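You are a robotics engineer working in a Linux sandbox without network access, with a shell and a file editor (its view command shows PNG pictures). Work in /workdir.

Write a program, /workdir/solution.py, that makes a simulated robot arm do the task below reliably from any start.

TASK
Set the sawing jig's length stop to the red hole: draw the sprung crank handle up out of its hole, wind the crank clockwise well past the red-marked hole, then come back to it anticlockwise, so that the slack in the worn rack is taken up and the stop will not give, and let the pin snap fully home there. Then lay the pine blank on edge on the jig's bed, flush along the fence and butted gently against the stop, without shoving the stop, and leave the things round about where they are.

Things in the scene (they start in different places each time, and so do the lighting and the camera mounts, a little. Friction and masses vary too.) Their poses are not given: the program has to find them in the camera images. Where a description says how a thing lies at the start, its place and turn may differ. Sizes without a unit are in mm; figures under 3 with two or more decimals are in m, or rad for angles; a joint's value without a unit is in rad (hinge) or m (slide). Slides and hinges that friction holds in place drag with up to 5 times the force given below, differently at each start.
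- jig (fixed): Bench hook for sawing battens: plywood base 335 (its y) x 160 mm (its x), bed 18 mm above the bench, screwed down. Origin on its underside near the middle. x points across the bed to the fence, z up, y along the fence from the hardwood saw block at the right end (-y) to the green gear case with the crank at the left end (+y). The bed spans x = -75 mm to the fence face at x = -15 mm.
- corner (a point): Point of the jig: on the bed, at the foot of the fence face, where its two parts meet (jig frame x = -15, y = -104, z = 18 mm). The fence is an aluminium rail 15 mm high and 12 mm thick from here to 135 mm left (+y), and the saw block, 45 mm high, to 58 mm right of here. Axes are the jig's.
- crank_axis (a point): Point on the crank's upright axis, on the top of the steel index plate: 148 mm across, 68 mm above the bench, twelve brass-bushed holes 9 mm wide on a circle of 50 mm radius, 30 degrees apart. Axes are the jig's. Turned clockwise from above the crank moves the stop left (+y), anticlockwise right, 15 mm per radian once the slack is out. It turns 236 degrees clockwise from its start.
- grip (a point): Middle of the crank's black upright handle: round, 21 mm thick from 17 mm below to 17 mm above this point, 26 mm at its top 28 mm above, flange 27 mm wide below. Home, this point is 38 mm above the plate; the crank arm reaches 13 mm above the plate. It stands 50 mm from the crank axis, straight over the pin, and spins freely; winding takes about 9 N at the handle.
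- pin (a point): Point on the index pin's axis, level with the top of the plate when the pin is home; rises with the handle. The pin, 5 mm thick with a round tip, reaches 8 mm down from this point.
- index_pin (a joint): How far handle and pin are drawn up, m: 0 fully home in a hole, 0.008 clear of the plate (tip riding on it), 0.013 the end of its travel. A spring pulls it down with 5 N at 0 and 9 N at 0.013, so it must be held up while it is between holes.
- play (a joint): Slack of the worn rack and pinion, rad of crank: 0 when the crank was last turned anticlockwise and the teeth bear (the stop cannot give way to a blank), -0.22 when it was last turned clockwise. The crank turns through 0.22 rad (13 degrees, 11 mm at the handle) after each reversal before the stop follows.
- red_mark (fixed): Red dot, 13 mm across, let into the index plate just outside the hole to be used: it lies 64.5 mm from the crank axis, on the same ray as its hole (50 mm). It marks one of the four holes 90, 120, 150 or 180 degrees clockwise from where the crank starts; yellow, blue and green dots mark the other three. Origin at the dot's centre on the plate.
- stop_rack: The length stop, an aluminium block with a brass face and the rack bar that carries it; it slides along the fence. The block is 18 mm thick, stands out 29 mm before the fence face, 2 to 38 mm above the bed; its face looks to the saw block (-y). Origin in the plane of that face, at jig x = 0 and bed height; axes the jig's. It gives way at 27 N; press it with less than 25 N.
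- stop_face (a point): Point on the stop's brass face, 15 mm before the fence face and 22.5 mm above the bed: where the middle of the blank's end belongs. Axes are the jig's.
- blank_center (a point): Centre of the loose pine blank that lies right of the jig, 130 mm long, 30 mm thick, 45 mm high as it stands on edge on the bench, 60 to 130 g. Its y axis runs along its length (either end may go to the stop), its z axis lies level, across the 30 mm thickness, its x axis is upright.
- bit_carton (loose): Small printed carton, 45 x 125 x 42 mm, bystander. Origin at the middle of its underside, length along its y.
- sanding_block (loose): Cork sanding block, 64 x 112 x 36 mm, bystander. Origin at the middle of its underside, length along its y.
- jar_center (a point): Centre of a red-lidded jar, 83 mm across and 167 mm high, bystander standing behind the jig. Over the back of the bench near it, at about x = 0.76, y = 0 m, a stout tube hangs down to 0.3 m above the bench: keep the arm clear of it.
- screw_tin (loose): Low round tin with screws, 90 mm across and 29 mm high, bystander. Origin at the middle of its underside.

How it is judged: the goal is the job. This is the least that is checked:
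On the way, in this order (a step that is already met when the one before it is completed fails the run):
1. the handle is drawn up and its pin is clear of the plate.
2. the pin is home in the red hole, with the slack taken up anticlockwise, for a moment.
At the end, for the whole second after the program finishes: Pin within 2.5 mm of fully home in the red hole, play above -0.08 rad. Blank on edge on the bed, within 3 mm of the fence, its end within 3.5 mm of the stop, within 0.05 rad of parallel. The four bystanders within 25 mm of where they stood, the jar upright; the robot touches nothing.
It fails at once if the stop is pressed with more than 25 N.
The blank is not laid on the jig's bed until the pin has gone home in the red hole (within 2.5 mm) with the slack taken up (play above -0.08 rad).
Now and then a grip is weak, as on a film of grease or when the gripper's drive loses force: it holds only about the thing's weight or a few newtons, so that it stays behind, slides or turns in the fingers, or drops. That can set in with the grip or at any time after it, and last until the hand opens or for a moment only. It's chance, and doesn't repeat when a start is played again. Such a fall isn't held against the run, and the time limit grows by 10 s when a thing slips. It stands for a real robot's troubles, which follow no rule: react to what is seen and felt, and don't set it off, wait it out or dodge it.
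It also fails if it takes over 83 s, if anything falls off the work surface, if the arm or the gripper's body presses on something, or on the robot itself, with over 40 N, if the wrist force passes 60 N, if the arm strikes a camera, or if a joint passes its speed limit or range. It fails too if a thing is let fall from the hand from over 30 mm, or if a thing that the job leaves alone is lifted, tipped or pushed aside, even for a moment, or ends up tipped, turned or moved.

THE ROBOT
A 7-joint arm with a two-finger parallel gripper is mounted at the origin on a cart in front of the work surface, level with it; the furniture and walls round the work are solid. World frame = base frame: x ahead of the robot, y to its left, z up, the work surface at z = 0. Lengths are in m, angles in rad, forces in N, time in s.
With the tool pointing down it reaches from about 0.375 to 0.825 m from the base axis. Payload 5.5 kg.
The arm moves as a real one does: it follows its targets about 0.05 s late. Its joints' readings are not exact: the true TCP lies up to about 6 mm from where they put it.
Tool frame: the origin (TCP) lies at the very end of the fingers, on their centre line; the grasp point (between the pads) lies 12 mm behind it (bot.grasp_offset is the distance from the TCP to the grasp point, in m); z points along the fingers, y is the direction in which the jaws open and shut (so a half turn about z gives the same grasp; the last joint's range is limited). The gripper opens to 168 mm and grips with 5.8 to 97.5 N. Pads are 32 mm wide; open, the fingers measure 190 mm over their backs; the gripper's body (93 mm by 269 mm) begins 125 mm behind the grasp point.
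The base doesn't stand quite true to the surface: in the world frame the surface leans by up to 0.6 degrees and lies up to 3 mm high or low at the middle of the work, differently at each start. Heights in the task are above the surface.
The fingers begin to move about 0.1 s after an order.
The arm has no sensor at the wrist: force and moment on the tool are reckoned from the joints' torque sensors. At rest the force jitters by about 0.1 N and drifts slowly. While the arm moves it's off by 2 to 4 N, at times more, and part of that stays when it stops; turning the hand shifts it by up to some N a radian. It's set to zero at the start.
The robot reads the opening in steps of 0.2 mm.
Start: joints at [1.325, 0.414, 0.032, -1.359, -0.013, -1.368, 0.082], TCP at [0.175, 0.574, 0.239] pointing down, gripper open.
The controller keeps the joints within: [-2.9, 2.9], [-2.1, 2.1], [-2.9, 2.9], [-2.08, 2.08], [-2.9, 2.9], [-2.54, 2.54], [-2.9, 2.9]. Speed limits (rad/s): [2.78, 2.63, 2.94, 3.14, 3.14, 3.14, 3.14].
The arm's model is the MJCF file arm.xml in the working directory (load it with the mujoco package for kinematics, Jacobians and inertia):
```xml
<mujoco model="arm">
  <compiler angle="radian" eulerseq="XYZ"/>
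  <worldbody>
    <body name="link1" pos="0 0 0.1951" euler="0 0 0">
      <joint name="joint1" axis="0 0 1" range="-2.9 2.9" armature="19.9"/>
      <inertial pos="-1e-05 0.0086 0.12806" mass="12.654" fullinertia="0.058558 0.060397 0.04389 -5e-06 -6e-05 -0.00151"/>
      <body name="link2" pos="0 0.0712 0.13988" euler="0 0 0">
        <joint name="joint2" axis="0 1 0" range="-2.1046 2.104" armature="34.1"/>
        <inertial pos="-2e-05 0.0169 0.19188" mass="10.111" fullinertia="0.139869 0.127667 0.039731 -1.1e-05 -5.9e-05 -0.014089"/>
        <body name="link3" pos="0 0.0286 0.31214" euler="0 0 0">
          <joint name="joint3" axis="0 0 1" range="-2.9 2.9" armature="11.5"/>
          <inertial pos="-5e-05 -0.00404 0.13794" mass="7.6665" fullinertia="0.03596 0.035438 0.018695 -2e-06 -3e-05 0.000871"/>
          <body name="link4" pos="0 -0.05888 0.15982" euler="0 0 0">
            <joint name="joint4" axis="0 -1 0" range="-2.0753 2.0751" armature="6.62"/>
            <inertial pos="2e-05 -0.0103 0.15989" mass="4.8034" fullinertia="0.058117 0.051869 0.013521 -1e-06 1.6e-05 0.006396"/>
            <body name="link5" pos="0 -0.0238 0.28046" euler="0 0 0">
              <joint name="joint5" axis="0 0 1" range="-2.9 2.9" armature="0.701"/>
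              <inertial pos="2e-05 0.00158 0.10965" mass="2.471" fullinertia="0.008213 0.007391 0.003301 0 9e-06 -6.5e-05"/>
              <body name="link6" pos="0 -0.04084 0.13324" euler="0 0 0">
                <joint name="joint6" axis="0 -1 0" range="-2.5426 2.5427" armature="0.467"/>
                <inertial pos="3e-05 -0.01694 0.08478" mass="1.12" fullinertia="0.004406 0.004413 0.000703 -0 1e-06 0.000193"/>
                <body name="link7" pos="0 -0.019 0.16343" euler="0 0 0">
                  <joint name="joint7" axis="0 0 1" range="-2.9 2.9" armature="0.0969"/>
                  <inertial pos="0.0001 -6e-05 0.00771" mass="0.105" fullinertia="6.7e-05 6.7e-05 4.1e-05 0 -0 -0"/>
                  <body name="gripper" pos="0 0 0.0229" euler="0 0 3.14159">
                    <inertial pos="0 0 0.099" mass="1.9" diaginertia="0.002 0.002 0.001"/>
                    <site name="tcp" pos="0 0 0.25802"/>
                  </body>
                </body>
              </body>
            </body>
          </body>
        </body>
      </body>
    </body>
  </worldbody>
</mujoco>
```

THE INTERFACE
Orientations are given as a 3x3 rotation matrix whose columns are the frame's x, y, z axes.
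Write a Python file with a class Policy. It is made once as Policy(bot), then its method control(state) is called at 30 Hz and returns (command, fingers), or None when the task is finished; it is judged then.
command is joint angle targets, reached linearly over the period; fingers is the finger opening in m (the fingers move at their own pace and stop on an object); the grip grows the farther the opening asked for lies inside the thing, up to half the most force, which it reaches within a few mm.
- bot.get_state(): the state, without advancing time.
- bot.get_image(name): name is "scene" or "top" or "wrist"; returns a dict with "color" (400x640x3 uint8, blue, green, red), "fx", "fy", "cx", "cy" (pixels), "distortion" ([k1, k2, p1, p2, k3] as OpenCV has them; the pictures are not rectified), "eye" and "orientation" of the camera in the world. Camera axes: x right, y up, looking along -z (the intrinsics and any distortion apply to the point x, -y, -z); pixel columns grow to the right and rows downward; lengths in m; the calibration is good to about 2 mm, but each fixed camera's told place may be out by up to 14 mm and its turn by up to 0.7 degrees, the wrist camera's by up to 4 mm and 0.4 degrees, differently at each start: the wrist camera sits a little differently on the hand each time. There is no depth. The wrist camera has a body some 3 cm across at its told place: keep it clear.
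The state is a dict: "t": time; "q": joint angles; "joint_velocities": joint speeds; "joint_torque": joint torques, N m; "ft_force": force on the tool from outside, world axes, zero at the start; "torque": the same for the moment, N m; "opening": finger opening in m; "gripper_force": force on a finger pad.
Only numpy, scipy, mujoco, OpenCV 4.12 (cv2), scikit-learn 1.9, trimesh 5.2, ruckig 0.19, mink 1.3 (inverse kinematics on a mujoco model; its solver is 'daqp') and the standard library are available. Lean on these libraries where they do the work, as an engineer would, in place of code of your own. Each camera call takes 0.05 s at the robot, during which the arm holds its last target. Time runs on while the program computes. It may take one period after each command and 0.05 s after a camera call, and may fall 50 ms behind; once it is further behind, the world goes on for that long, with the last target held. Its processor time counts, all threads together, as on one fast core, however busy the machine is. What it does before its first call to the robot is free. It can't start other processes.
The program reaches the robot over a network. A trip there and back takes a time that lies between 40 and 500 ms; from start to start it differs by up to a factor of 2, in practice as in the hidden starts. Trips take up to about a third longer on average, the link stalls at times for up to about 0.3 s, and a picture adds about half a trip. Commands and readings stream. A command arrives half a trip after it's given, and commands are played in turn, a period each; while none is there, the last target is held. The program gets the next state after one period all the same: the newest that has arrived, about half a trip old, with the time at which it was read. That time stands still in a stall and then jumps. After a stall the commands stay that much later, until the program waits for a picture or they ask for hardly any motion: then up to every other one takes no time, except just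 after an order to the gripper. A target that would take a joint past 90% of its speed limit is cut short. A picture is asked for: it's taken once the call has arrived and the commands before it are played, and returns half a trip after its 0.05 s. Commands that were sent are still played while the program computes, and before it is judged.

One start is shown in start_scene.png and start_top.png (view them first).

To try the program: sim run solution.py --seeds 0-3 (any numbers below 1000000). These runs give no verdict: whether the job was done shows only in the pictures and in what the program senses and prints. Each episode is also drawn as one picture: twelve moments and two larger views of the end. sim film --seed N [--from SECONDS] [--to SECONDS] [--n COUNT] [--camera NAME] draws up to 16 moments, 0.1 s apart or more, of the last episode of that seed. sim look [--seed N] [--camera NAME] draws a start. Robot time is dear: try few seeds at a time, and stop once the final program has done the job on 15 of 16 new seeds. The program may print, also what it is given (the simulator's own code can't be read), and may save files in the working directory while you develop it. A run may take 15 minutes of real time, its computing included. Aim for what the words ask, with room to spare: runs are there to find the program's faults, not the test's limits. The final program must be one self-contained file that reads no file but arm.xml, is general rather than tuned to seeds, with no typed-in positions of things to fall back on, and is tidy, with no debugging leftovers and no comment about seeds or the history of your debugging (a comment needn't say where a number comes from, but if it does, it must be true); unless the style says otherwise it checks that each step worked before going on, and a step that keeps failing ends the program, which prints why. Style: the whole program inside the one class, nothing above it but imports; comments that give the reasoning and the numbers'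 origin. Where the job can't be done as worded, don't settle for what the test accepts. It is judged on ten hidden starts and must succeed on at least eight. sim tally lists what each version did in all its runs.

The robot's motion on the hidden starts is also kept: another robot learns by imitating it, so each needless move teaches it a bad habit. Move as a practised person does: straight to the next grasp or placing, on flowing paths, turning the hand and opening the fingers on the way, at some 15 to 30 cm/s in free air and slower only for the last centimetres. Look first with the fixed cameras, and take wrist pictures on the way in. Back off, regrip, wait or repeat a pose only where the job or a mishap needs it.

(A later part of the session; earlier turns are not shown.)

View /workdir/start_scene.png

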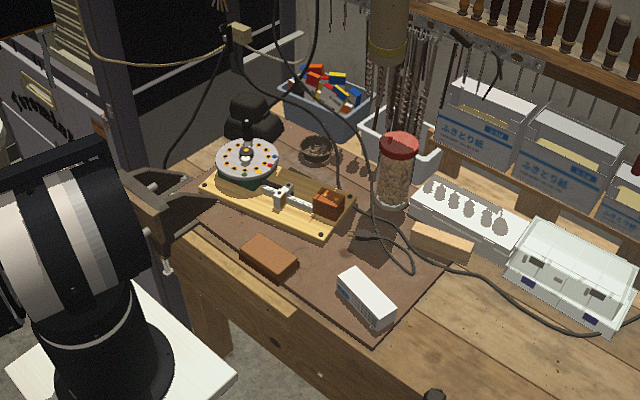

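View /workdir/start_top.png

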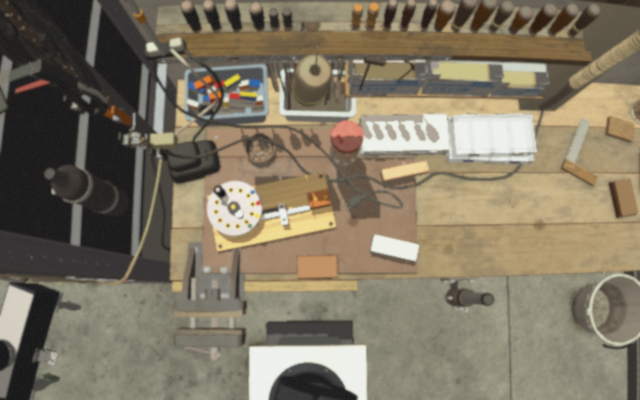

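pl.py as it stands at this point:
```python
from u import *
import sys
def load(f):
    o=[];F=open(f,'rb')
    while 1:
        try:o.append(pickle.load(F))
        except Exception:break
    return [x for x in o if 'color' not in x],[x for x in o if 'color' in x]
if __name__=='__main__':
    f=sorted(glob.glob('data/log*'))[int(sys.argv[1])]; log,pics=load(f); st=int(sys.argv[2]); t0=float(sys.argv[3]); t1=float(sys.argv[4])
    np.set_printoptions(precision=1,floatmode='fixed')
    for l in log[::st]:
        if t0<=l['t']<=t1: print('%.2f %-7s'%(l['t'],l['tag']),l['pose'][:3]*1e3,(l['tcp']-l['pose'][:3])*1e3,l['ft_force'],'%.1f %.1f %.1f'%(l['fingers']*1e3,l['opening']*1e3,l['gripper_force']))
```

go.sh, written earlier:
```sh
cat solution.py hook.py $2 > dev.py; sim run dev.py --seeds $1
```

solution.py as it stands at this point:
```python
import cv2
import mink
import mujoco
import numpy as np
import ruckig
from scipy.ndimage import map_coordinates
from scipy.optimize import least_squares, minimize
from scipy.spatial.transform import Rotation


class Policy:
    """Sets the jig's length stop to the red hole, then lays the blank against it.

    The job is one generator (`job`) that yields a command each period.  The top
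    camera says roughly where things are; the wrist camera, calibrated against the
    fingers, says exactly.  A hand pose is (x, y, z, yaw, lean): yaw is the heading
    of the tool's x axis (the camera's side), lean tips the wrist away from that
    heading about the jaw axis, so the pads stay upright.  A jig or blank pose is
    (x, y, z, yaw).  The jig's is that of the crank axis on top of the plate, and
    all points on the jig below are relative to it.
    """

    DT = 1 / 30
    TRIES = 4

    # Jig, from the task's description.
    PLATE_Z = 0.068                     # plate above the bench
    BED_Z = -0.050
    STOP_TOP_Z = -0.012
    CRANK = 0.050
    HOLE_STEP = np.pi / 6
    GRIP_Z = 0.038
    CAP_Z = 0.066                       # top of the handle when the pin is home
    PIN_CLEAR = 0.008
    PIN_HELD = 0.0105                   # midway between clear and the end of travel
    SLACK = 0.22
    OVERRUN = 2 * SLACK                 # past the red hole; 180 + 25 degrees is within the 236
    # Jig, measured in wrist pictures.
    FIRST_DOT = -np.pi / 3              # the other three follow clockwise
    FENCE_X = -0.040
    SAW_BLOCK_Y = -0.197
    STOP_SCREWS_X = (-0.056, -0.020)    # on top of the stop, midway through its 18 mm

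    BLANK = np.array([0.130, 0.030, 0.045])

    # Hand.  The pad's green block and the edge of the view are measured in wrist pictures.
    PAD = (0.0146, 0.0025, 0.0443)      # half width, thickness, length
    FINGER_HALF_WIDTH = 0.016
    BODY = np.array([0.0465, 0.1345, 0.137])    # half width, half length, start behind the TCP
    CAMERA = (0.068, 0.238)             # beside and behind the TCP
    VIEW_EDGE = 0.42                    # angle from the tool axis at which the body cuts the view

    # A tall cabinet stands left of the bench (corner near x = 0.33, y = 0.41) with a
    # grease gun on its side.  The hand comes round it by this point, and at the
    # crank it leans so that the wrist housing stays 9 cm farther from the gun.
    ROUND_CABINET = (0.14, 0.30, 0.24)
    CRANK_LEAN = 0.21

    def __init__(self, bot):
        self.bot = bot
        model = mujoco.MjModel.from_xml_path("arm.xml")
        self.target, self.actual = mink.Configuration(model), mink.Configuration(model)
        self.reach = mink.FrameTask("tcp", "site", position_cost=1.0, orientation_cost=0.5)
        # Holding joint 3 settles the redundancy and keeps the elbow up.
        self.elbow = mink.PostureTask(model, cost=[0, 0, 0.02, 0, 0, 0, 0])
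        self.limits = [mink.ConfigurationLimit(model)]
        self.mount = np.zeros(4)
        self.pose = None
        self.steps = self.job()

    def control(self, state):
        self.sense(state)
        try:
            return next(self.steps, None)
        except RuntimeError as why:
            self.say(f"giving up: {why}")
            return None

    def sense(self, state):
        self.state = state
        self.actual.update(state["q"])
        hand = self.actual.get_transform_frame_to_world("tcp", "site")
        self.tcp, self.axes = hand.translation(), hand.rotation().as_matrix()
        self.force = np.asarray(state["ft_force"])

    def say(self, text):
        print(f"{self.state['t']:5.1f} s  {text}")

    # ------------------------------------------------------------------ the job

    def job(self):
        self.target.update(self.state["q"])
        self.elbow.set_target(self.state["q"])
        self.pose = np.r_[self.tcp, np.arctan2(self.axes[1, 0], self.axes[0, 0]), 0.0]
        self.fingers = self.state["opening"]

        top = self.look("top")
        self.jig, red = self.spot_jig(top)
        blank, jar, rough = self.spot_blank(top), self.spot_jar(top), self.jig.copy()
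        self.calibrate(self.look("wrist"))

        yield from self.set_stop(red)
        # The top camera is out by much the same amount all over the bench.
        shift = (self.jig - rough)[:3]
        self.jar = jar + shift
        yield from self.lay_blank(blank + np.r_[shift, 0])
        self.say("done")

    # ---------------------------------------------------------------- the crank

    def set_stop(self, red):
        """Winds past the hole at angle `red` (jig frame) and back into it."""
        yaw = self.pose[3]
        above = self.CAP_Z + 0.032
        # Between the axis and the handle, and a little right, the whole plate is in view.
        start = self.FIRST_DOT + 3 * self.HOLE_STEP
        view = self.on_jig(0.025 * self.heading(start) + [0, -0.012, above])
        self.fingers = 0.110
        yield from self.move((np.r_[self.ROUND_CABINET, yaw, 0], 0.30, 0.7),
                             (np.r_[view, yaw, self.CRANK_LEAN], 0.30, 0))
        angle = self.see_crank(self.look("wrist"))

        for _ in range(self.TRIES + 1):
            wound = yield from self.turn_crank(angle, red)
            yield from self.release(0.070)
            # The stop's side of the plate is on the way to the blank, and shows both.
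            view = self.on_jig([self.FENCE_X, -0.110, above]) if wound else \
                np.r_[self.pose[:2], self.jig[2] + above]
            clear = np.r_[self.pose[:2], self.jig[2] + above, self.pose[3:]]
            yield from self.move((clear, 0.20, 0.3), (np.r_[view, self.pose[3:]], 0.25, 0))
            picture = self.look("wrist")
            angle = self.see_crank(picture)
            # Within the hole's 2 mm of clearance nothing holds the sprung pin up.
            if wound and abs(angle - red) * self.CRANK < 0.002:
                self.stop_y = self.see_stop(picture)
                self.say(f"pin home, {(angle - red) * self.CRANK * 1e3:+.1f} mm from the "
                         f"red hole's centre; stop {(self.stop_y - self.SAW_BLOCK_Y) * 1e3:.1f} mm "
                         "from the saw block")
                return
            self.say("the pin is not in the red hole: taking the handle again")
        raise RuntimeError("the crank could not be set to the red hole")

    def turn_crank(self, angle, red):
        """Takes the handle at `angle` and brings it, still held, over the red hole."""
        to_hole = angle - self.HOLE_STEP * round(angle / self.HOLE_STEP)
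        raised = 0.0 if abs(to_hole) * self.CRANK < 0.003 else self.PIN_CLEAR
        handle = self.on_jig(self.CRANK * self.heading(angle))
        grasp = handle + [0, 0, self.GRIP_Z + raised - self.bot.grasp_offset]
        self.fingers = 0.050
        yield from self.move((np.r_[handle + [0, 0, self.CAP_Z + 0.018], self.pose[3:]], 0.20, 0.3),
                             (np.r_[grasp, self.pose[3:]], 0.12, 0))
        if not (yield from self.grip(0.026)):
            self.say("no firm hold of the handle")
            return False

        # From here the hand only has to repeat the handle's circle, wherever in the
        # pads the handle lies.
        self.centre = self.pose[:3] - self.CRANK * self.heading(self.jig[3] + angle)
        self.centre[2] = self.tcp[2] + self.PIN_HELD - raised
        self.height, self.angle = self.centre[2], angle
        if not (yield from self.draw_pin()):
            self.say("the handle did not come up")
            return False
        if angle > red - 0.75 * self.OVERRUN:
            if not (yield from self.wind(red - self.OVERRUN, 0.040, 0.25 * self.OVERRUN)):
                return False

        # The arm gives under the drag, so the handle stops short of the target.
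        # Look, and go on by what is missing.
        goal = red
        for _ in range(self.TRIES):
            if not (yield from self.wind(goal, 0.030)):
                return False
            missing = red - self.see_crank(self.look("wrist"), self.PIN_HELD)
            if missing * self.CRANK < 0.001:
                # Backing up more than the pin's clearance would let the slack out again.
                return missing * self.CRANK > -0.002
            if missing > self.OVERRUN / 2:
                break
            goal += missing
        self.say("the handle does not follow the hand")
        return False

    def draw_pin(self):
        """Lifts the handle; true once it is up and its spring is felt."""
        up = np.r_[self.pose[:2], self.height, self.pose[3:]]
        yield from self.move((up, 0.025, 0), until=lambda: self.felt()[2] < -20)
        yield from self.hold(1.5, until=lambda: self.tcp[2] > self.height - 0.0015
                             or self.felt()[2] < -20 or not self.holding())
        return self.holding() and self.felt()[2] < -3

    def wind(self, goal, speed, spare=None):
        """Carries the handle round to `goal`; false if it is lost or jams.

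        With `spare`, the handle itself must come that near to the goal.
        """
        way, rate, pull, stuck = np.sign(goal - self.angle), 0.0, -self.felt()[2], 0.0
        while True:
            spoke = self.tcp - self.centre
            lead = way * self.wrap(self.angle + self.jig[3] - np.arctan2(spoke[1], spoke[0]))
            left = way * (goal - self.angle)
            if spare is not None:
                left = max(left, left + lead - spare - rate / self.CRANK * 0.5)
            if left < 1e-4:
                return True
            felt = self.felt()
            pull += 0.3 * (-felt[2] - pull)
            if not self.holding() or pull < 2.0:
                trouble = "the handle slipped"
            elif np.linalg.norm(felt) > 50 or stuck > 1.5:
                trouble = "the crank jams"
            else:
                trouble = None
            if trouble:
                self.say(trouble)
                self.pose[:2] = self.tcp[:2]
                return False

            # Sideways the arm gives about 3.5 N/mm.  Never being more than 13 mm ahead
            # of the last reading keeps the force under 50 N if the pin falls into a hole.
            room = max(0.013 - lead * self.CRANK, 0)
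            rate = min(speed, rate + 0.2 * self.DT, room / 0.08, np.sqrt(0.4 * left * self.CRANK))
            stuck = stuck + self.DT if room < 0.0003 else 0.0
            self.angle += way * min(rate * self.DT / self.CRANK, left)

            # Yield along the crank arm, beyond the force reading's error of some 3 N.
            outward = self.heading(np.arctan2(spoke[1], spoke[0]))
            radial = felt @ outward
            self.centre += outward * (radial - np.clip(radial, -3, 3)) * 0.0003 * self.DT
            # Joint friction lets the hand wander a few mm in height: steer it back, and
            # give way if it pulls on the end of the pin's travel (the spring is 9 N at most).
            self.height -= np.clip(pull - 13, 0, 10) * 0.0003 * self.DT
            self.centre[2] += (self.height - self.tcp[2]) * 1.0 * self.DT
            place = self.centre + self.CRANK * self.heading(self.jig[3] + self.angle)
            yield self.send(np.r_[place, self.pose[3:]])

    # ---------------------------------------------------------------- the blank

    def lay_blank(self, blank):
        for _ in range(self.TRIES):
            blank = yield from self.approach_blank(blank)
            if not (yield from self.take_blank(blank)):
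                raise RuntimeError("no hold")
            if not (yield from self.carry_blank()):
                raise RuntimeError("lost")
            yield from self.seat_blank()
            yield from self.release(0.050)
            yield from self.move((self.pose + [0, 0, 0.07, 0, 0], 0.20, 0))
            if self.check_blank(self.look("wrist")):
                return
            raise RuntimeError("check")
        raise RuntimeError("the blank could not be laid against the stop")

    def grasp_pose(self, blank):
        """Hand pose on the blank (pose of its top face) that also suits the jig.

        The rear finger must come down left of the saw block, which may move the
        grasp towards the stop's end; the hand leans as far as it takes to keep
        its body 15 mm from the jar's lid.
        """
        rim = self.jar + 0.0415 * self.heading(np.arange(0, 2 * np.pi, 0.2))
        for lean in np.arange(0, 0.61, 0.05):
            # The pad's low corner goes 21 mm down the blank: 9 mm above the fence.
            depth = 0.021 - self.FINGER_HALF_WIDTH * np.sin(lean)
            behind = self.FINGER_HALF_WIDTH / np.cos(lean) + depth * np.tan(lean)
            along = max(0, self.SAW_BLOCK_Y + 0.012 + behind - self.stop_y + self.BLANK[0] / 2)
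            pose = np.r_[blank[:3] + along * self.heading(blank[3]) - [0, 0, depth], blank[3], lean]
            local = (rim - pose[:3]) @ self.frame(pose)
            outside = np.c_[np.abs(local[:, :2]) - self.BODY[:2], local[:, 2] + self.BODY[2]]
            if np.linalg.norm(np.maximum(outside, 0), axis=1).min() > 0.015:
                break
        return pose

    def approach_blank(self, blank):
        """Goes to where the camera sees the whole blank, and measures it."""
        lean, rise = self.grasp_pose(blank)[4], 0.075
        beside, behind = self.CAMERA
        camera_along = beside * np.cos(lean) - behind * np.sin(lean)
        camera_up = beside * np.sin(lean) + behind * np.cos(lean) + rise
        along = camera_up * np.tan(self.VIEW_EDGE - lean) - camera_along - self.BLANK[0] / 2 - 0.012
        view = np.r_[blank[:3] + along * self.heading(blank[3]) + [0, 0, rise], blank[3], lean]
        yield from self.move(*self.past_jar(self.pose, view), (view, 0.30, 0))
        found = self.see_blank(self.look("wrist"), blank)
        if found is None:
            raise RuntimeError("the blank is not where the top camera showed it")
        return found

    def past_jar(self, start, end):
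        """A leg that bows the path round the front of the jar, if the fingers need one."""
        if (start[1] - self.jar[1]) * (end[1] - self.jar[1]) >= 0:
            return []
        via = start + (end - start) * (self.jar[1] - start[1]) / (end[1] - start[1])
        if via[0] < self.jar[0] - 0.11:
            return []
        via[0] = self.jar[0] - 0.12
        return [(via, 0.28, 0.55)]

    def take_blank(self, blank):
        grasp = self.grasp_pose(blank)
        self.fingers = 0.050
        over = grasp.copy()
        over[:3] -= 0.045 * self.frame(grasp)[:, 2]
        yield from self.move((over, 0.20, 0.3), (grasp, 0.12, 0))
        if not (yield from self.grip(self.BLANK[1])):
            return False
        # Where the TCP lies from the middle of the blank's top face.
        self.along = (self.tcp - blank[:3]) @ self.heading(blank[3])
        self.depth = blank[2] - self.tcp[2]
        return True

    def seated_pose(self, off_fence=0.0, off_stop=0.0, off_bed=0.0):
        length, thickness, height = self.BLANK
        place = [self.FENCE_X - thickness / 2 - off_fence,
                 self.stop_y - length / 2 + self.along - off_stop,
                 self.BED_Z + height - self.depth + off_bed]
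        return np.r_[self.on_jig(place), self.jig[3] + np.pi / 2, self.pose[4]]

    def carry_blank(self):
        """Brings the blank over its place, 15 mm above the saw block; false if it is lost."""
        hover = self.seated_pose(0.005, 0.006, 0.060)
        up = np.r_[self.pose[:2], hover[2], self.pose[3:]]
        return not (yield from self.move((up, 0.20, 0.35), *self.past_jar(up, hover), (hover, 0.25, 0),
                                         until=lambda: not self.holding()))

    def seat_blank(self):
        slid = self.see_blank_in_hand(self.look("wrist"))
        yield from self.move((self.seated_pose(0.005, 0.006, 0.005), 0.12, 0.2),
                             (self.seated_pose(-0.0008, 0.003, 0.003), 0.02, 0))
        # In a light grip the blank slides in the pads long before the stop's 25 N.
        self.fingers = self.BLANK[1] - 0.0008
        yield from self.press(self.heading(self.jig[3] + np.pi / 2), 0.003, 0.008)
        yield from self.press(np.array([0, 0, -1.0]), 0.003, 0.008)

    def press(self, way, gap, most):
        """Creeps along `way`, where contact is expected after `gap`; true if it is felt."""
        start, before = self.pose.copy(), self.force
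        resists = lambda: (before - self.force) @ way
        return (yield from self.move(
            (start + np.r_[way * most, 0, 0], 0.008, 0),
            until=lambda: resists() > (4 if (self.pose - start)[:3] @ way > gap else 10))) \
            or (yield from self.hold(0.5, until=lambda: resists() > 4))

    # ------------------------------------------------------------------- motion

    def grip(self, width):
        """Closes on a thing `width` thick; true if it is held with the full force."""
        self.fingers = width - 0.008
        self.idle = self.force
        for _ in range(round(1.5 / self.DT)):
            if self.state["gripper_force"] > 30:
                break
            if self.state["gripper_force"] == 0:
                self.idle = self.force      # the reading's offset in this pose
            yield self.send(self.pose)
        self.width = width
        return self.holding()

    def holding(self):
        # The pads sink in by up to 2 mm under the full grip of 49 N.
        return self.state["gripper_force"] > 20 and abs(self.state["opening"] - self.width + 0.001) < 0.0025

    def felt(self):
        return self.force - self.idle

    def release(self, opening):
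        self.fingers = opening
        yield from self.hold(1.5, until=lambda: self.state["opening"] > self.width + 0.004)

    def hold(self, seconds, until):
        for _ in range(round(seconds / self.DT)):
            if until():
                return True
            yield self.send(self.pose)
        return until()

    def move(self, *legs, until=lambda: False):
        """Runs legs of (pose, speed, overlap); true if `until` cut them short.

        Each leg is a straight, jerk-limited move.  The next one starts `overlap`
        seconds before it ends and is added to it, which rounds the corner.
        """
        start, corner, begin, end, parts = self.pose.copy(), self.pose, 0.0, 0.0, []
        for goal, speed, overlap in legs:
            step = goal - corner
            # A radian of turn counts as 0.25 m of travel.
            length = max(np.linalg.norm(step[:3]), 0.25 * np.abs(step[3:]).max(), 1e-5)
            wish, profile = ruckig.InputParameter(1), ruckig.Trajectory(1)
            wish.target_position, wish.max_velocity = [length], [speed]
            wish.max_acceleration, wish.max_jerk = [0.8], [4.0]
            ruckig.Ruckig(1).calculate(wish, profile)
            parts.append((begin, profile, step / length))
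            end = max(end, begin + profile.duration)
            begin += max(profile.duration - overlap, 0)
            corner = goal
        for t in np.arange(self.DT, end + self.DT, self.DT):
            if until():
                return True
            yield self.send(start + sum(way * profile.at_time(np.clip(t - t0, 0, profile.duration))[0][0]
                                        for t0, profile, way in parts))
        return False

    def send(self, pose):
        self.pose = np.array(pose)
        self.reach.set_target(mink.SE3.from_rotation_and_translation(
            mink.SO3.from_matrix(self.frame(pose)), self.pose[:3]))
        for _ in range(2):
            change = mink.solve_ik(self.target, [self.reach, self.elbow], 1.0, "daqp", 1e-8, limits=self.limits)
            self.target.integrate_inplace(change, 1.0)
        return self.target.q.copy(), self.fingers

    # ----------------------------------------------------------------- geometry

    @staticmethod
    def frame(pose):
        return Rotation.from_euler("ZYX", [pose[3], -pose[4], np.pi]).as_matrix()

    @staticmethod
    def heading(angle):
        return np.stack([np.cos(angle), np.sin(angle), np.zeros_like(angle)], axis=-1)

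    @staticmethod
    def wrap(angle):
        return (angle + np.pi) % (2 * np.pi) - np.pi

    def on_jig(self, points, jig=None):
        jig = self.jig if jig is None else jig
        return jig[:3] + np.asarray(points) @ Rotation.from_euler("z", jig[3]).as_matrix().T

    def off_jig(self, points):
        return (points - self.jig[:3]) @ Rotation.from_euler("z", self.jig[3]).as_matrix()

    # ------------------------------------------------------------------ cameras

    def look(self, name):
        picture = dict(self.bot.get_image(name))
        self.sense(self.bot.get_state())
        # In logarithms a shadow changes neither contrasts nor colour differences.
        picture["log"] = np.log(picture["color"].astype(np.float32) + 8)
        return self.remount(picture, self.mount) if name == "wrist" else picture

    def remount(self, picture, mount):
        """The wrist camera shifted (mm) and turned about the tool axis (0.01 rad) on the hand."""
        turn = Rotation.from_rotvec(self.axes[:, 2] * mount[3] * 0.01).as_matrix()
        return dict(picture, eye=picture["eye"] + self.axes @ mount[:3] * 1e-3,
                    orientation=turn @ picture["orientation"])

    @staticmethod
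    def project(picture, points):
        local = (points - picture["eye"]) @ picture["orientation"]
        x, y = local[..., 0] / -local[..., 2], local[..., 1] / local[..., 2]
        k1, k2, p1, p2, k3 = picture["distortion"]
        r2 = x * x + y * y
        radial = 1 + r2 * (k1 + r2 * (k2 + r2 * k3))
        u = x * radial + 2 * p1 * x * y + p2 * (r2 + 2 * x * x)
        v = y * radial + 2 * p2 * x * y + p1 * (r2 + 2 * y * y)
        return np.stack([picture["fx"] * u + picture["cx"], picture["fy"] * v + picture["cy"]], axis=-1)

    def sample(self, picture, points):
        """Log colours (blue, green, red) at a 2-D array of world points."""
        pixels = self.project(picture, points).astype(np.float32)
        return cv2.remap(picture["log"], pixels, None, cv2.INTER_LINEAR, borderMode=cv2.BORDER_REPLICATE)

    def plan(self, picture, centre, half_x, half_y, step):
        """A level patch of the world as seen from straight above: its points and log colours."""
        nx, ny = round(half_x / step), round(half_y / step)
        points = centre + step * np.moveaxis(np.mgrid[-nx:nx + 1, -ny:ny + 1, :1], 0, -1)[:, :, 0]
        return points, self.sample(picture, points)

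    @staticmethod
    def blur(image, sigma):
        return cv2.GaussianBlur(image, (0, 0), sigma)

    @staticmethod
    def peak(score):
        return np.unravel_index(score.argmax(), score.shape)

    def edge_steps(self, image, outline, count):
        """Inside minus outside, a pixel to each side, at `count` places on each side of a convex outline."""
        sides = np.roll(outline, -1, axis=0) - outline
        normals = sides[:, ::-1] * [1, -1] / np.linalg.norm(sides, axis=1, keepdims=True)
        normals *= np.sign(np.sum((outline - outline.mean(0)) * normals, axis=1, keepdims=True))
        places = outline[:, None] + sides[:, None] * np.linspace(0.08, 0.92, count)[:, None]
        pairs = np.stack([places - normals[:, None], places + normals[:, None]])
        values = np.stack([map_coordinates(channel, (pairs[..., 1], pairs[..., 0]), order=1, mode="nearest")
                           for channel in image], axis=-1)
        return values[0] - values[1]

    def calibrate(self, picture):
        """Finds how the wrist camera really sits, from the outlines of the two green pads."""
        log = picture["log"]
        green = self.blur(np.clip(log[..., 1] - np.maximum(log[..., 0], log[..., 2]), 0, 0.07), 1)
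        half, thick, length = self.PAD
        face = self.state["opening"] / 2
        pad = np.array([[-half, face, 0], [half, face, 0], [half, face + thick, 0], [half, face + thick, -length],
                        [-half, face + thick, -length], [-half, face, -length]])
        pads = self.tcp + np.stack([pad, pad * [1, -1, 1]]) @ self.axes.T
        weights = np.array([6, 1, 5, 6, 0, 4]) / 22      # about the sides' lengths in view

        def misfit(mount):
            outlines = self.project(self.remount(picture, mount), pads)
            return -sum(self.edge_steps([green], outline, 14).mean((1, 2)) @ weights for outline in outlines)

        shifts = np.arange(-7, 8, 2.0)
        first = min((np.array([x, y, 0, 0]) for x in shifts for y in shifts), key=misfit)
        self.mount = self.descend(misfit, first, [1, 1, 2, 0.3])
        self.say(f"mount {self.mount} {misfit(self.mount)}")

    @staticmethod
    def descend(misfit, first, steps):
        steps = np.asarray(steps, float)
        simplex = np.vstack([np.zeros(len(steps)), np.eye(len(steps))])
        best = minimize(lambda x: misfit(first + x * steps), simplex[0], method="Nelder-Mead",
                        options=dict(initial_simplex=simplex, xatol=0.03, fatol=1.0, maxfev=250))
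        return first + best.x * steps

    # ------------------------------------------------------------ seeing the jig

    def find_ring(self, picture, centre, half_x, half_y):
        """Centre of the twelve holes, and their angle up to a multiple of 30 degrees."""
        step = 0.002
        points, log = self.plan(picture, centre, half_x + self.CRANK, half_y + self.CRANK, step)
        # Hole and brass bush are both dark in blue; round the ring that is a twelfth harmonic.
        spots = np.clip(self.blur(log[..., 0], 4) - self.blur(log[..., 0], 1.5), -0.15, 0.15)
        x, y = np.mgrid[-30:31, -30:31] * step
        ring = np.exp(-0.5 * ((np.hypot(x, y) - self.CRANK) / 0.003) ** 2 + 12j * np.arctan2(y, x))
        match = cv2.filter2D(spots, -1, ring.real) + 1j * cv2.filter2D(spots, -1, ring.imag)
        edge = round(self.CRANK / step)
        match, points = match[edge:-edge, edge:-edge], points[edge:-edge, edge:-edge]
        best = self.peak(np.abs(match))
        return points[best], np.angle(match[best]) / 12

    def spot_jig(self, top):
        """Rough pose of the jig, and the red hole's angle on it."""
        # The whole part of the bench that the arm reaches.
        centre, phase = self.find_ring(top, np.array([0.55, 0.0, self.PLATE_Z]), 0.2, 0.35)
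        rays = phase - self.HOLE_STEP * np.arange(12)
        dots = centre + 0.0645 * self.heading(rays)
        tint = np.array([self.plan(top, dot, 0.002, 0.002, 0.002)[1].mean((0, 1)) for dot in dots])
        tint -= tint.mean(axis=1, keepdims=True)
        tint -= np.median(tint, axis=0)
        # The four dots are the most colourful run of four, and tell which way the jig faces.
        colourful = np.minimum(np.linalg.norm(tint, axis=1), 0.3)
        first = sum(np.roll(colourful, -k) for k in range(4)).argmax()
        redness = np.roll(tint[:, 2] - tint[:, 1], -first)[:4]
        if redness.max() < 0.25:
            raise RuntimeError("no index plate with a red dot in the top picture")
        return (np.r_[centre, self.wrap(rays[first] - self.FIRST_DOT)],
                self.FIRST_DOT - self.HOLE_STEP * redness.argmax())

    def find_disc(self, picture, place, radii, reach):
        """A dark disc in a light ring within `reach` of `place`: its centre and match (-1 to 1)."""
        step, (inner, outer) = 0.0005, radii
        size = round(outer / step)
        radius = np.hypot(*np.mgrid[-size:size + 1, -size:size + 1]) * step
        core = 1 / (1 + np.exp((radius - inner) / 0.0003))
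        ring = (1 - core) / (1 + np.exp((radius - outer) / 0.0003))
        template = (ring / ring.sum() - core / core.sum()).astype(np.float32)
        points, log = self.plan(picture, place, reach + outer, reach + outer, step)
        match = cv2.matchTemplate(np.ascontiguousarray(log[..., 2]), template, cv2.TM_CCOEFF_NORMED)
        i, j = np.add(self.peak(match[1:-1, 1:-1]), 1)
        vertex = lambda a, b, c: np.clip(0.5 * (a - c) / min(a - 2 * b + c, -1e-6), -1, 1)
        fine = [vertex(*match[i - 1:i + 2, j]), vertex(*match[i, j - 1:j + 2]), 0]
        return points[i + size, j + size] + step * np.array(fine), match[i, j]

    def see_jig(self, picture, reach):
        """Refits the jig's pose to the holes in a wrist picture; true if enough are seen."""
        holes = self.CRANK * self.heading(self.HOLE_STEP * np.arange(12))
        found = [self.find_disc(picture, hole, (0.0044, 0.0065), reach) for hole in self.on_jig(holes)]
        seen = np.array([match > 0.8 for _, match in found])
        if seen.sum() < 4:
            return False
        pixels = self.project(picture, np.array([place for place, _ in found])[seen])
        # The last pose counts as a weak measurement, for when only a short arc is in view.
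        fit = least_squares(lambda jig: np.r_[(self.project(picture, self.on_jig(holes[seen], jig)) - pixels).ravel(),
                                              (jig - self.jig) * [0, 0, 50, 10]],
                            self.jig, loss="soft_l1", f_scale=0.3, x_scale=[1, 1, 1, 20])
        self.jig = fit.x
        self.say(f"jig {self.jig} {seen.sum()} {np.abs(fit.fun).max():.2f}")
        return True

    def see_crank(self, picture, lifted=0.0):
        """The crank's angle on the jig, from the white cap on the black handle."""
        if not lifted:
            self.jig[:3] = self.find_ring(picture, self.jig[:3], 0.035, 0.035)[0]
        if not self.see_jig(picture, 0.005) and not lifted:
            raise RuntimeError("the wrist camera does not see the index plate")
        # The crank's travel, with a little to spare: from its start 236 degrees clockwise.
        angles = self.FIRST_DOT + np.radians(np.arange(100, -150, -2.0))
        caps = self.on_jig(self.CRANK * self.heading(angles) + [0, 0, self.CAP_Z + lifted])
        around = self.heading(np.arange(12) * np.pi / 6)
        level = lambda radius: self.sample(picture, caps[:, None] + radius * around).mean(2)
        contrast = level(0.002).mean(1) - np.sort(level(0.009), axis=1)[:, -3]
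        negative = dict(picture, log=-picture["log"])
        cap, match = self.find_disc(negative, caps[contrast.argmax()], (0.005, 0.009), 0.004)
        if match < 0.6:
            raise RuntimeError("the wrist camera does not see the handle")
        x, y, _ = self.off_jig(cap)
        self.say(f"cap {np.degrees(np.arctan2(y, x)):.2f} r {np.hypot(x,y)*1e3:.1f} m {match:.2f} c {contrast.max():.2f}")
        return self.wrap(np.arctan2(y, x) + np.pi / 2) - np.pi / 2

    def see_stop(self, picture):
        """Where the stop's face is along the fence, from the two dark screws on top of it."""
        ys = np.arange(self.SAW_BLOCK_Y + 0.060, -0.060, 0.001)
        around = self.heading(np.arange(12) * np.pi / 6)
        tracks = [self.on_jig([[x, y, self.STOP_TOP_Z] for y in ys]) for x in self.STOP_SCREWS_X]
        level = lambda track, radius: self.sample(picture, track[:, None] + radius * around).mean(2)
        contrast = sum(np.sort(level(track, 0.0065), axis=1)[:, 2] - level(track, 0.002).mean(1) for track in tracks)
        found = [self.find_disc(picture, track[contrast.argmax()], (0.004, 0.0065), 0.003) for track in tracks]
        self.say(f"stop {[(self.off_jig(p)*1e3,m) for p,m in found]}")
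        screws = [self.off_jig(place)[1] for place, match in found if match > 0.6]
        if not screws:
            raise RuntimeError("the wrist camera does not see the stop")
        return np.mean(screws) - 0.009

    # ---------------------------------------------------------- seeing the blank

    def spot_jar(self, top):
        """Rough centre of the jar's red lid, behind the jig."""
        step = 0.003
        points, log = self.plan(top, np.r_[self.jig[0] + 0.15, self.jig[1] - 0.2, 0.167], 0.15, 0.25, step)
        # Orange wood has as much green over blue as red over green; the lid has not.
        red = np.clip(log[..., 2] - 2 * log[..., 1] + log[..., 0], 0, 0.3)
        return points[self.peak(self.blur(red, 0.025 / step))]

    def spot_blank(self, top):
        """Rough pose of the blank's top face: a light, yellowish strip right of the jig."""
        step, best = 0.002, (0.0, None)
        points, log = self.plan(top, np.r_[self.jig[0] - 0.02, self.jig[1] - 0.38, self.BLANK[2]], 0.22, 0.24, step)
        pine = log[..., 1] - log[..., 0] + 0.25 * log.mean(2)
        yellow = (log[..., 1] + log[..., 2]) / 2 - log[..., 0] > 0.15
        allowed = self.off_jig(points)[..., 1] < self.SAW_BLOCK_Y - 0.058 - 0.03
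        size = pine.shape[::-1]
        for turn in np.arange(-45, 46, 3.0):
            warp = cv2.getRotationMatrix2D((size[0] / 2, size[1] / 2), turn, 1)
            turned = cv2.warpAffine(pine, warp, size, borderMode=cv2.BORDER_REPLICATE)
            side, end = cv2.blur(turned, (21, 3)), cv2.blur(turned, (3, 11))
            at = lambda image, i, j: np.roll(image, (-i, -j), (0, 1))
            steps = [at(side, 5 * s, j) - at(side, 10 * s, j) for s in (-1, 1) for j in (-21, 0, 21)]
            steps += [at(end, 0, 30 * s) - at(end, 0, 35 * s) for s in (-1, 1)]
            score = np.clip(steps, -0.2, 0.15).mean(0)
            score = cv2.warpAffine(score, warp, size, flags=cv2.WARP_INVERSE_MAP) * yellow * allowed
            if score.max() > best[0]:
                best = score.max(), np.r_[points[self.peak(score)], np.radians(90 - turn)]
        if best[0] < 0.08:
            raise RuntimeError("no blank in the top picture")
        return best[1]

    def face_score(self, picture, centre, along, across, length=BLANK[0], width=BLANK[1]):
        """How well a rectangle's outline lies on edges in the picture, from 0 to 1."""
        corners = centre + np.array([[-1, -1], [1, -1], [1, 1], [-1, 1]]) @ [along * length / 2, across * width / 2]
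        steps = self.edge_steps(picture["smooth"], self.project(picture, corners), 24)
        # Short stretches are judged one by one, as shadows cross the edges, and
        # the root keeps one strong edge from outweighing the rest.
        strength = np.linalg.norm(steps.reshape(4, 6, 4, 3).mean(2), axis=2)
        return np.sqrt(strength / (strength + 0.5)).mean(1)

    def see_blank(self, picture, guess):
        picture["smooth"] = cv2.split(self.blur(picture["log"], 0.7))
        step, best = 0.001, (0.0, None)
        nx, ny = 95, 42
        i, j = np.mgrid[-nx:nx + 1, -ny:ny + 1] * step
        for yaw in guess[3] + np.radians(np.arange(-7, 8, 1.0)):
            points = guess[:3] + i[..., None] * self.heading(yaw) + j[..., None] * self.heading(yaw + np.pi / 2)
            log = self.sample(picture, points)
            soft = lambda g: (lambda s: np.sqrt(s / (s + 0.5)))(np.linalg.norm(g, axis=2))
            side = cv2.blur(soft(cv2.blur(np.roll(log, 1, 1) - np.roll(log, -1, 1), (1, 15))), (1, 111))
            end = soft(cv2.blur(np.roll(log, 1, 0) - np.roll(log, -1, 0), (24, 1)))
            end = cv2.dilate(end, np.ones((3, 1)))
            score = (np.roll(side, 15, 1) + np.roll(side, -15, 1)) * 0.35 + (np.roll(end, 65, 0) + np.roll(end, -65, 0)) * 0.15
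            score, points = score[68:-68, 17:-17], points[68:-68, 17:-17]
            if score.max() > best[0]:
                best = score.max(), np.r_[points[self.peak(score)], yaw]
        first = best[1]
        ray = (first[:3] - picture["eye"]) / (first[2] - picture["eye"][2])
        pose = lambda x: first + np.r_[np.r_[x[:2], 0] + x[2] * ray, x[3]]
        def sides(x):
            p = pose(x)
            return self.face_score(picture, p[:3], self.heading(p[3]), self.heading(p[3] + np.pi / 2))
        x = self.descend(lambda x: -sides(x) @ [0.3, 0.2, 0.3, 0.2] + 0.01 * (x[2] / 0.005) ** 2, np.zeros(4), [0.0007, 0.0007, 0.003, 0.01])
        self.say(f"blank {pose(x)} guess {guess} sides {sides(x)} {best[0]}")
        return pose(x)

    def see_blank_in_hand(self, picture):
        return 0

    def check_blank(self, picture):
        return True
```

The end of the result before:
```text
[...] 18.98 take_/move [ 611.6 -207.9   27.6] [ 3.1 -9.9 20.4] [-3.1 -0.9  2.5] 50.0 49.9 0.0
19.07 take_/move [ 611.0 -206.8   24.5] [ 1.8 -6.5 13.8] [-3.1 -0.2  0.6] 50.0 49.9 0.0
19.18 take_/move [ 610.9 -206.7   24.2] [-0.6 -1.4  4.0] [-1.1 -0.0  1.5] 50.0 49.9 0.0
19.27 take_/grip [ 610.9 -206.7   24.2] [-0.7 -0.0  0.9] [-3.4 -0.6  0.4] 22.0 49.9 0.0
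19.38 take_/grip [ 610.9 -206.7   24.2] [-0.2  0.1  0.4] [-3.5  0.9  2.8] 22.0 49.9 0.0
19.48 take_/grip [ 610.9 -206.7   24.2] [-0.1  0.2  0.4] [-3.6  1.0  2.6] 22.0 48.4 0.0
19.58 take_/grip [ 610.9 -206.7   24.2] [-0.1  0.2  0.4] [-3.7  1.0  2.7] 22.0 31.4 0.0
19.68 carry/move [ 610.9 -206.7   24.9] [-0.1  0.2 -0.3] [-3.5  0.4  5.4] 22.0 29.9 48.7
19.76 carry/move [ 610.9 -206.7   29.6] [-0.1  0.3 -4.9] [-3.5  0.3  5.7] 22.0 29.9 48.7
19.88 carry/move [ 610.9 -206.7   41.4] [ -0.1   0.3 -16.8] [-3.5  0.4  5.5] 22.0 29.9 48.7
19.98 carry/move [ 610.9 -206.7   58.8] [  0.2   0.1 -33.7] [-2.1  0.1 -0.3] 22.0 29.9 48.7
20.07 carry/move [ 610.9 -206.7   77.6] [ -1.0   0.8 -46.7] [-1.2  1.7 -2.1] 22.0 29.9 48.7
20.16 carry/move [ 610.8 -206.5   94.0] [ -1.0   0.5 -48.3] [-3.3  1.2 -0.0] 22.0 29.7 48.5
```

```bash
cd /workdir; python pl.py -1 1 20 99; sim film --seed 15 --from 19.6 --to 21.6 --n 8 --camera wrist
```

View /workdir/pics/film_7_15.png

```text
20.02 carry/move [ 610.9 -206.7   65.1] [ -0.1   0.3 -38.6] [-1.6  0.4 -0.5] 22.0 29.9 48.7
20.03 carry/move [ 610.9 -206.7   71.4] [ -0.4   0.5 -43.8] [-2.4  0.4 -0.7] 22.0 29.9 48.7
20.07 carry/move [ 610.9 -206.7   77.6] [ -1.0   0.8 -46.7] [-1.2  1.7 -2.1] 22.0 29.9 48.7
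20.12 carry/move [ 610.9 -206.7   83.5] [ -1.4   0.9 -45.5] [-3.0 -0.7 -1.1] 22.0 29.9 48.7
20.13 carry/move [ 610.9 -206.7   89.1] [ -1.3   0.8 -48.1] [-1.5 -0.0 -0.1] 22.0 29.9 48.7
20.16 carry/move [ 610.8 -206.5   94.0] [ -1.0   0.5 -48.3] [-3.3  1.2 -0.0] 22.0 29.7 48.5
20.21         [ 610.8 -206.5   94.0] [ -0.3   0.1 -37.7] [-2.2  1.0 -0.9] 22.0 29.9 9.1
picture: /workdir/pics/part_1_15.png
```

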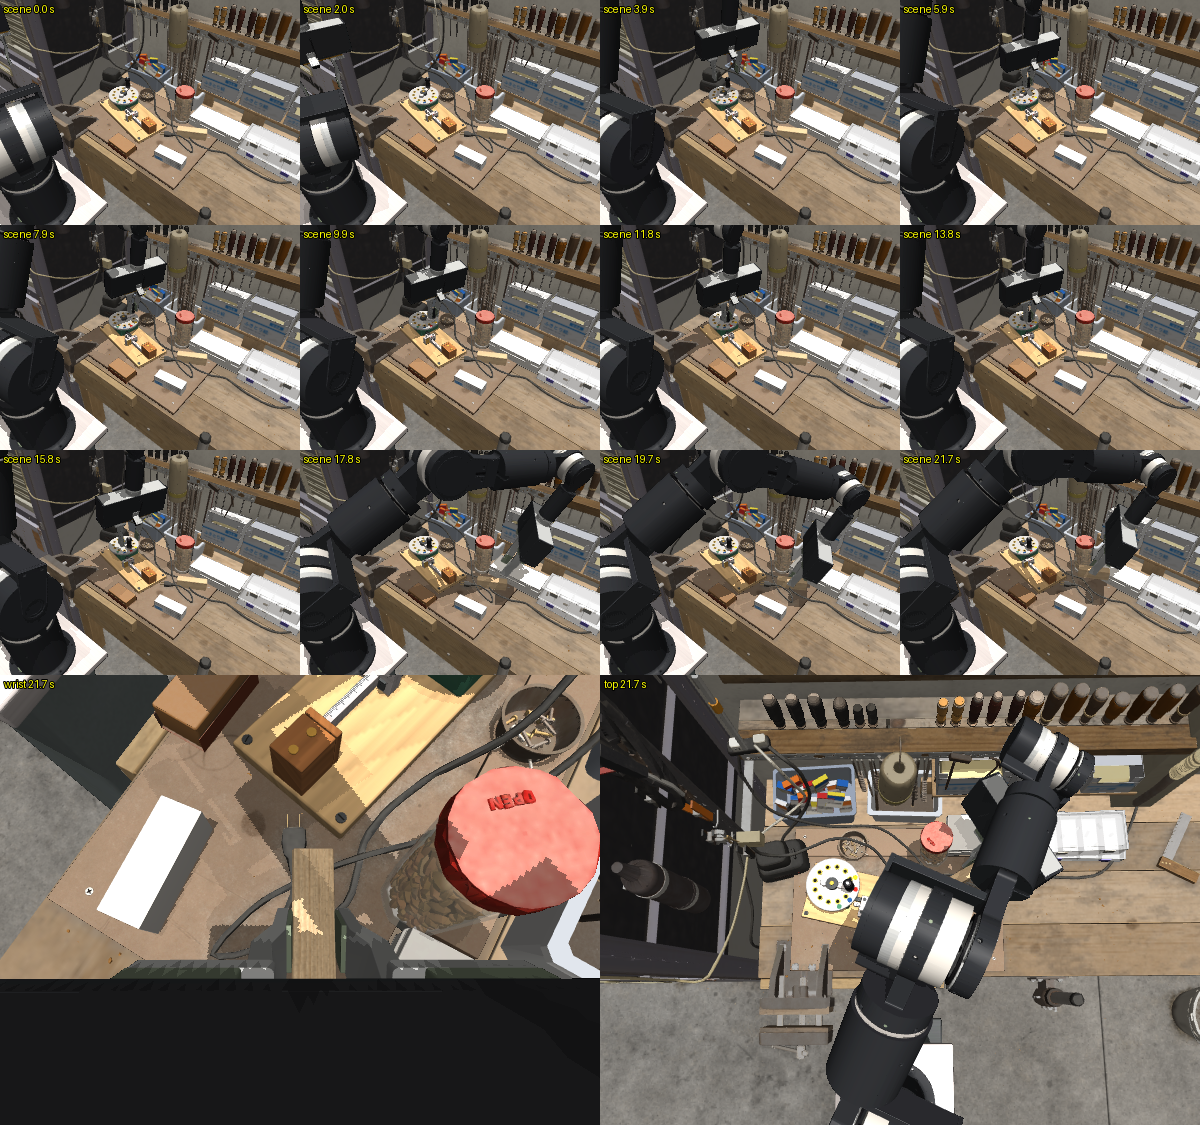

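```bash
cd /workdir; python - <<'E'
s=open('solution.py').read()
def rep(a,b):
    global s
    assert s.count(a)==1,a
    s=s.replace(a,b)
def between(a,b,new):
    global s
    i=s.index(a); j=s.index(b,i) if b else len(s); s=s[:i]+new+s[j:]
rep('''            # Sideways the arm gives about 3.5 N/mm.  Never being more than 13 mm ahead
            # of the last reading keeps the force under 50 N if the pin falls into a hole.
            room = max(0.013 - lead * self.CRANK, 0)''','''            # Running freely the target is some 13 mm ahead of the last reading, which is
            # old.  It never gets more than 20 mm ahead, should the crank be caught.
            room = max(0.020 - lead * self.CRANK, 0)''')
rep("self.OVERRUN, 0.040,","self.OVERRUN, 0.035,")
rep("room / 0.08","room / 0.1")
between("        for t in np.arange(self.DT, end + self.DT","    def send",'''        t, pace, cut, speed = 0.0, 1.0, False, 0.0
        while t < end:
            cut = cut or until()
            if cut:
                pace -= 1.5 * self.DT / max(speed, 1e-6)        # brake along the path at 1.5 m/s^2
                if pace <= 0:
                    break
            t += pace * self.DT
            pose = start + sum(way * profile.at_time(np.clip(t - t0, 0, profile.duration))[0][0]
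                               for t0, profile, way in parts)
            if not cut:
                speed = np.linalg.norm(pose[:3] - self.pose[:3]) / self.DT
            yield self.send(pose)
        return cut

''')
between("    def lay_blank","    def grasp_pose",'''    def lay_blank(self, blank):
        for _ in range(self.TRIES):
            blank = yield from self.approach_blank(blank)
            if not (yield from self.take_blank(blank)):
                raise RuntimeError("no hold")
            if not (yield from self.carry_blank()):
                raise RuntimeError("lost")
            self.see_blank_in_hand(self.look("wrist"))
            yield from self.seat_blank()
            yield from self.release(0.050)
            yield from self.move((self.pose + [0, 0, 0.07, 0, 0], 0.20, 0))
            if self.check_blank(self.look("wrist")):
                return
            raise RuntimeError("check")
        raise RuntimeError("the blank could not be laid against the stop")

''')
rep("until=lambda: not self.holding()))\n\n    def seat","until=lambda: self.state['opening'] < 0.026))\n\n    def seat")
rep('''        slid = self.see_blank_in_hand(self.look("wrist"))\n''','')
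between("    def see_blank_in_hand",None,'''    def see_blank_in_hand(self, picture):
        picture["smooth"] = cv2.split(self.blur(picture["log"], 0.7))
        along, across = self.heading(self.pose[3]), self.heading(self.pose[3] + np.pi / 2)
        end = self.tcp + along * (self.BLANK[0] / 2 - self.along) + [0, 0, self.depth]
        sides = lambda x: self.face_score(picture, end + along * (x[0] - 0.018) + [0, 0, x[1]], along, across, 0.036)[:3]
        misfit = lambda x: -sides(x).mean() + 0.01 * (x[1] / 0.004) ** 2
        first = min((np.array([x, 0]) for x in np.arange(-0.005, 0.0051, 0.001)), key=misfit)
        x = self.descend(misfit, first, [0.0007, 0.002])
        self.say(f"in hand {x*1e3} {sides(x)}")
        self.along -= x[0]

    def check_blank(self, picture):
        self.see_jig(picture, 0.005)
        guess = np.r_[self.on_jig([self.FENCE_X - 0.015, self.stop_y - 0.065, self.BED_Z + 0.045]), self.jig[3] + np.pi / 2]
        self.see_stop(picture)
        picture["smooth"] = cv2.split(self.blur(picture["log"], 0.7))
        def sides(x):
            yaw = guess[3] + x[2]
            return self.face_score(picture, guess[:3] + self.heading(guess[3]) * (0.025 - x[0]) + self.heading(guess[3] + np.pi / 2) * x[1],
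                                   self.heading(yaw), self.heading(yaw + np.pi / 2), 0.08)[:3]
        x = self.descend(lambda x: -sides(x).mean(), np.zeros(3), [0.0007, 0.0007, 0.01])
        self.say(f"check {x*1e3} {sides(x)}")
        return True
''')
open('solution.py','w').write(s)
E
sh go.sh 15,25,38,20
```

```text
seed 15: ran (25.43 s, 0.06 s of it while the program computed)
  peaks (forces smoothed over 0.04 s; joint_speed as a share of its limit): {'wrist_N': 25.99, 'joint_speed': 0.45}
  printed:
      0.5 s  mount [-1.76890275  4.01982211  4.48420797 -0.02897793] -0.06896375331350349
      3.9 s  jig [ 0.58251297  0.17030351  0.06651679 -0.22196021] 9 0.10
      3.9 s  cap 29.20 r 49.7 m 0.90 c 0.90
     11.8 s  jig [ 0.58296789  0.16969179  0.06648079 -0.22348015] 9 0.12
     11.8 s  cap -95.44 r 50.2 m 0.88 c 1.04
     12.3 s  jig [ 0.58302568  0.1696901   0.06655208 -0.22337447] 9 0.11
     12.3 s  cap -90.40 r 50.3 m 0.88 c 1.05
     14.3 s  jig [ 0.58285406  0.16995176  0.06714665 -0.22301069] 10 0.16
     14.3 s  cap -89.62 r 50.8 m 0.83 c 0.99
     14.3 s  stop [(array([-55.87168843, -93.10759222, -12.        ]), np.float32(0.88722456)), (array([-19.47961764, -93.04587286, -12.        ]), np.float32(0.9027731))]
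     14.3 s  pin home, +0.3 mm from the red hole's centre; stop 94.9 mm from the saw block
     16.4 s  blank [ 0.61380682 -0.21193958  0.04016663  2.09800707] guess [ 0.61085406 -0.21404824  0.04414665  2.0943951 ] sides [0.7225485  0.70641786 0.71686125 0.7311848 ] 0.7110474705696106
     20.4 s  in hand [-0.17220521  1.25396919] [0.67095375 0.65269715 0.48098966]
     24.1 s  jig [ 0.58397999  0.16854368  0.0680027  -0.22363549] 11 0.21
     24.1 s  stop [(array([-55.83378868, -93.22935026, -12.        ]), np.float32(0.88715637)), (array([-20.02014391, -94.91657862, -12.        ]), np.float32(0.86341655))]
     24.1 s  check [ 0.77942954 -1.21798078 -0.51985925] [0.63388294 0.6197579  0.5854926 ]
     24.1 s  done
seed 25: stopped at 6.62 s: the arm or the gripper's body pressed on something with over 40 N (gripper body/arm wrist3 on tube_sleeve_c8) (6.62 s, 0.06 s of it while the program computed)
  peaks (forces smoothed over 0.04 s; joint_speed as a share of its limit): {'wrist_N': 42.59, 'joint_speed': 0.37}
  printed:
      0.5 s  mount [-0.3611918   3.30828646  1.66980591  0.39283991] -0.08221743645315821
      3.8 s  jig [ 0.57448422  0.11749954  0.06764451 -0.06120628] 11 0.18
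      3.8 s  cap 29.07 r 50.4 m 0.86 c 1.54
seed 38: ran (22.99 s, 0.08 s of it while the program computed)
  peaks (forces smoothed over 0.04 s; joint_speed as a share of its limit): {'wrist_N': 21.85, 'joint_speed': 0.36}
  printed:
      0.4 s  mount [ 0.06110364 -0.53670745  3.36417387 -0.20520682] -0.0724723535505208
      3.6 s  jig [0.54891326 0.15377135 0.06602824 0.07254695] 7 0.19
      3.6 s  cap 30.41 r 49.5 m 0.90 c 0.95
     10.0 s  jig [0.54923745 0.15305552 0.06603535 0.07125983] 9 0.08
     10.0 s  cap -64.93 r 49.4 m 0.88 c 1.15
     10.6 s  jig [0.54920178 0.15305613 0.06607379 0.07027156] 10 0.13
     10.6 s  cap -61.16 r 49.4 m 0.88 c 1.13
     10.9 s  jig [0.54917734 0.15307003 0.06597524 0.07028679] 10 0.23
     10.9 s  cap -59.47 r 49.4 m 0.87 c 1.12
     12.9 s  jig [0.54974565 0.15335823 0.06686071 0.07234483] 10 0.13
     12.9 s  cap -59.25 r 49.5 m 0.87 c 1.15
     12.9 s  stop [(array([ -56.11075507, -101.46215654,  -12.        ]), np.float32(0.87595284)), (array([ -19.52267062, -101.31701609,  -12.        ]), np.float32(0.88802487))]
     12.9 s  pin home, +0.7 mm from the red hole's centre; stop 86.6 mm from the saw block
     14.5 s  blank [ 0.41649904 -0.18801065  0.04246456  1.64159549] guess [ 0.41574565 -0.18464177  0.04386071  1.6231562 ] sides [0.7085958  0.698692   0.70349574 0.7319284 ] 0.7226459383964539
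     18.3 s  in hand [-0.64522796  2.41263808] [0.6681054 0.8263037 0.5527192]
     21.6 s  jig [0.54900752 0.15260999 0.06690169 0.07250571] 5 0.12
     21.6 s  stop [(array([ -56.25977144, -101.33348483,  -12.        ]), np.float32(0.85733193)), (array([ -20.15761058, -101.39915866,  -12.        ]), np.float32(0.8802095))]
     21.6 s  check [ 1.05003736  1.23161129 -1.66035297] [0.53588367 0.689532   0.5112142 ]
     21.6 s  done
seed 20: ran (27.75 s, 0.06 s of it while the program computed)
  peaks (forces smoothed over 0.04 s; joint_speed as a share of its limit): {'wrist_N': 31.7, 'joint_speed': 0.37}
  printed:
      0.6 s  mount [-1.56430213  0.22378626  3.67536162  0.09501156] -0.0778457312421365
      3.9 s  jig [0.55143892 0.130026   0.06744053 0.01712158] 10 0.06
      3.9 s  cap 30.40 r 49.7 m 0.91 c 1.21
     13.5 s  jig [0.55167375 0.12948567 0.06737449 0.0166345 ] 9 0.20
     13.5 s  cap -154.48 r 50.5 m 0.88 c 1.17
     14.1 s  jig [0.55167787 0.12944356 0.06737529 0.0173712 ] 9 0.24
     14.1 s  cap -150.97 r 50.4 m 0.88 c 1.16
     16.1 s  jig [0.55211899 0.12978018 0.06750539 0.01733784] 10 0.25
     16.1 s  cap -149.35 r 50.4 m 0.88 c 0.75
     16.1 s  stop [(array([-56.00080926, -77.49441582, -12.        ]), np.float32(0.90513074)), (array([-19.39140088, -77.8138306 , -12.        ]), np.float32(0.90390193))]
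     16.1 s  pin home, +0.6 mm from the red hole's centre; stop 110.3 mm from the saw block
     18.1 s  blank [ 0.62476857 -0.26954897  0.04392067  1.69367781] guess [ 0.62411899 -0.27221982  0.04450539  1.72787596] sides [0.81363994 0.7215824  0.7256704  0.7713023 ] 0.7910546064376831
     22.1 s  in hand [-0.69433899 -4.38049316] [0.6793137  0.6027574  0.68884355]
     26.4 s  jig [0.5512316  0.12923608 0.06727784 0.0178258 ] 7 0.15
     26.4 s  stop [(array([-55.82481909, -77.68703955, -12.        ]), np.float32(0.83734745)), (array([-19.96106235, -77.58914047, -12.        ]), np.float32(0.90508884))]
     26.4 s  check [-1.32103543  0.39905534 -4.89669252] [0.7295719  0.63275987 0.5266643 ]
     26.4 s  done
seed 15 drawn, picture: /workdir/pics/film_11_15.png
seed 20 drawn, picture: /workdir/pics/film_11_20.png
seed 25 drawn, picture: /workdir/pics/film_11_25.png
seed 38 drawn, picture: /workdir/pics/film_11_38.png
4 run
```

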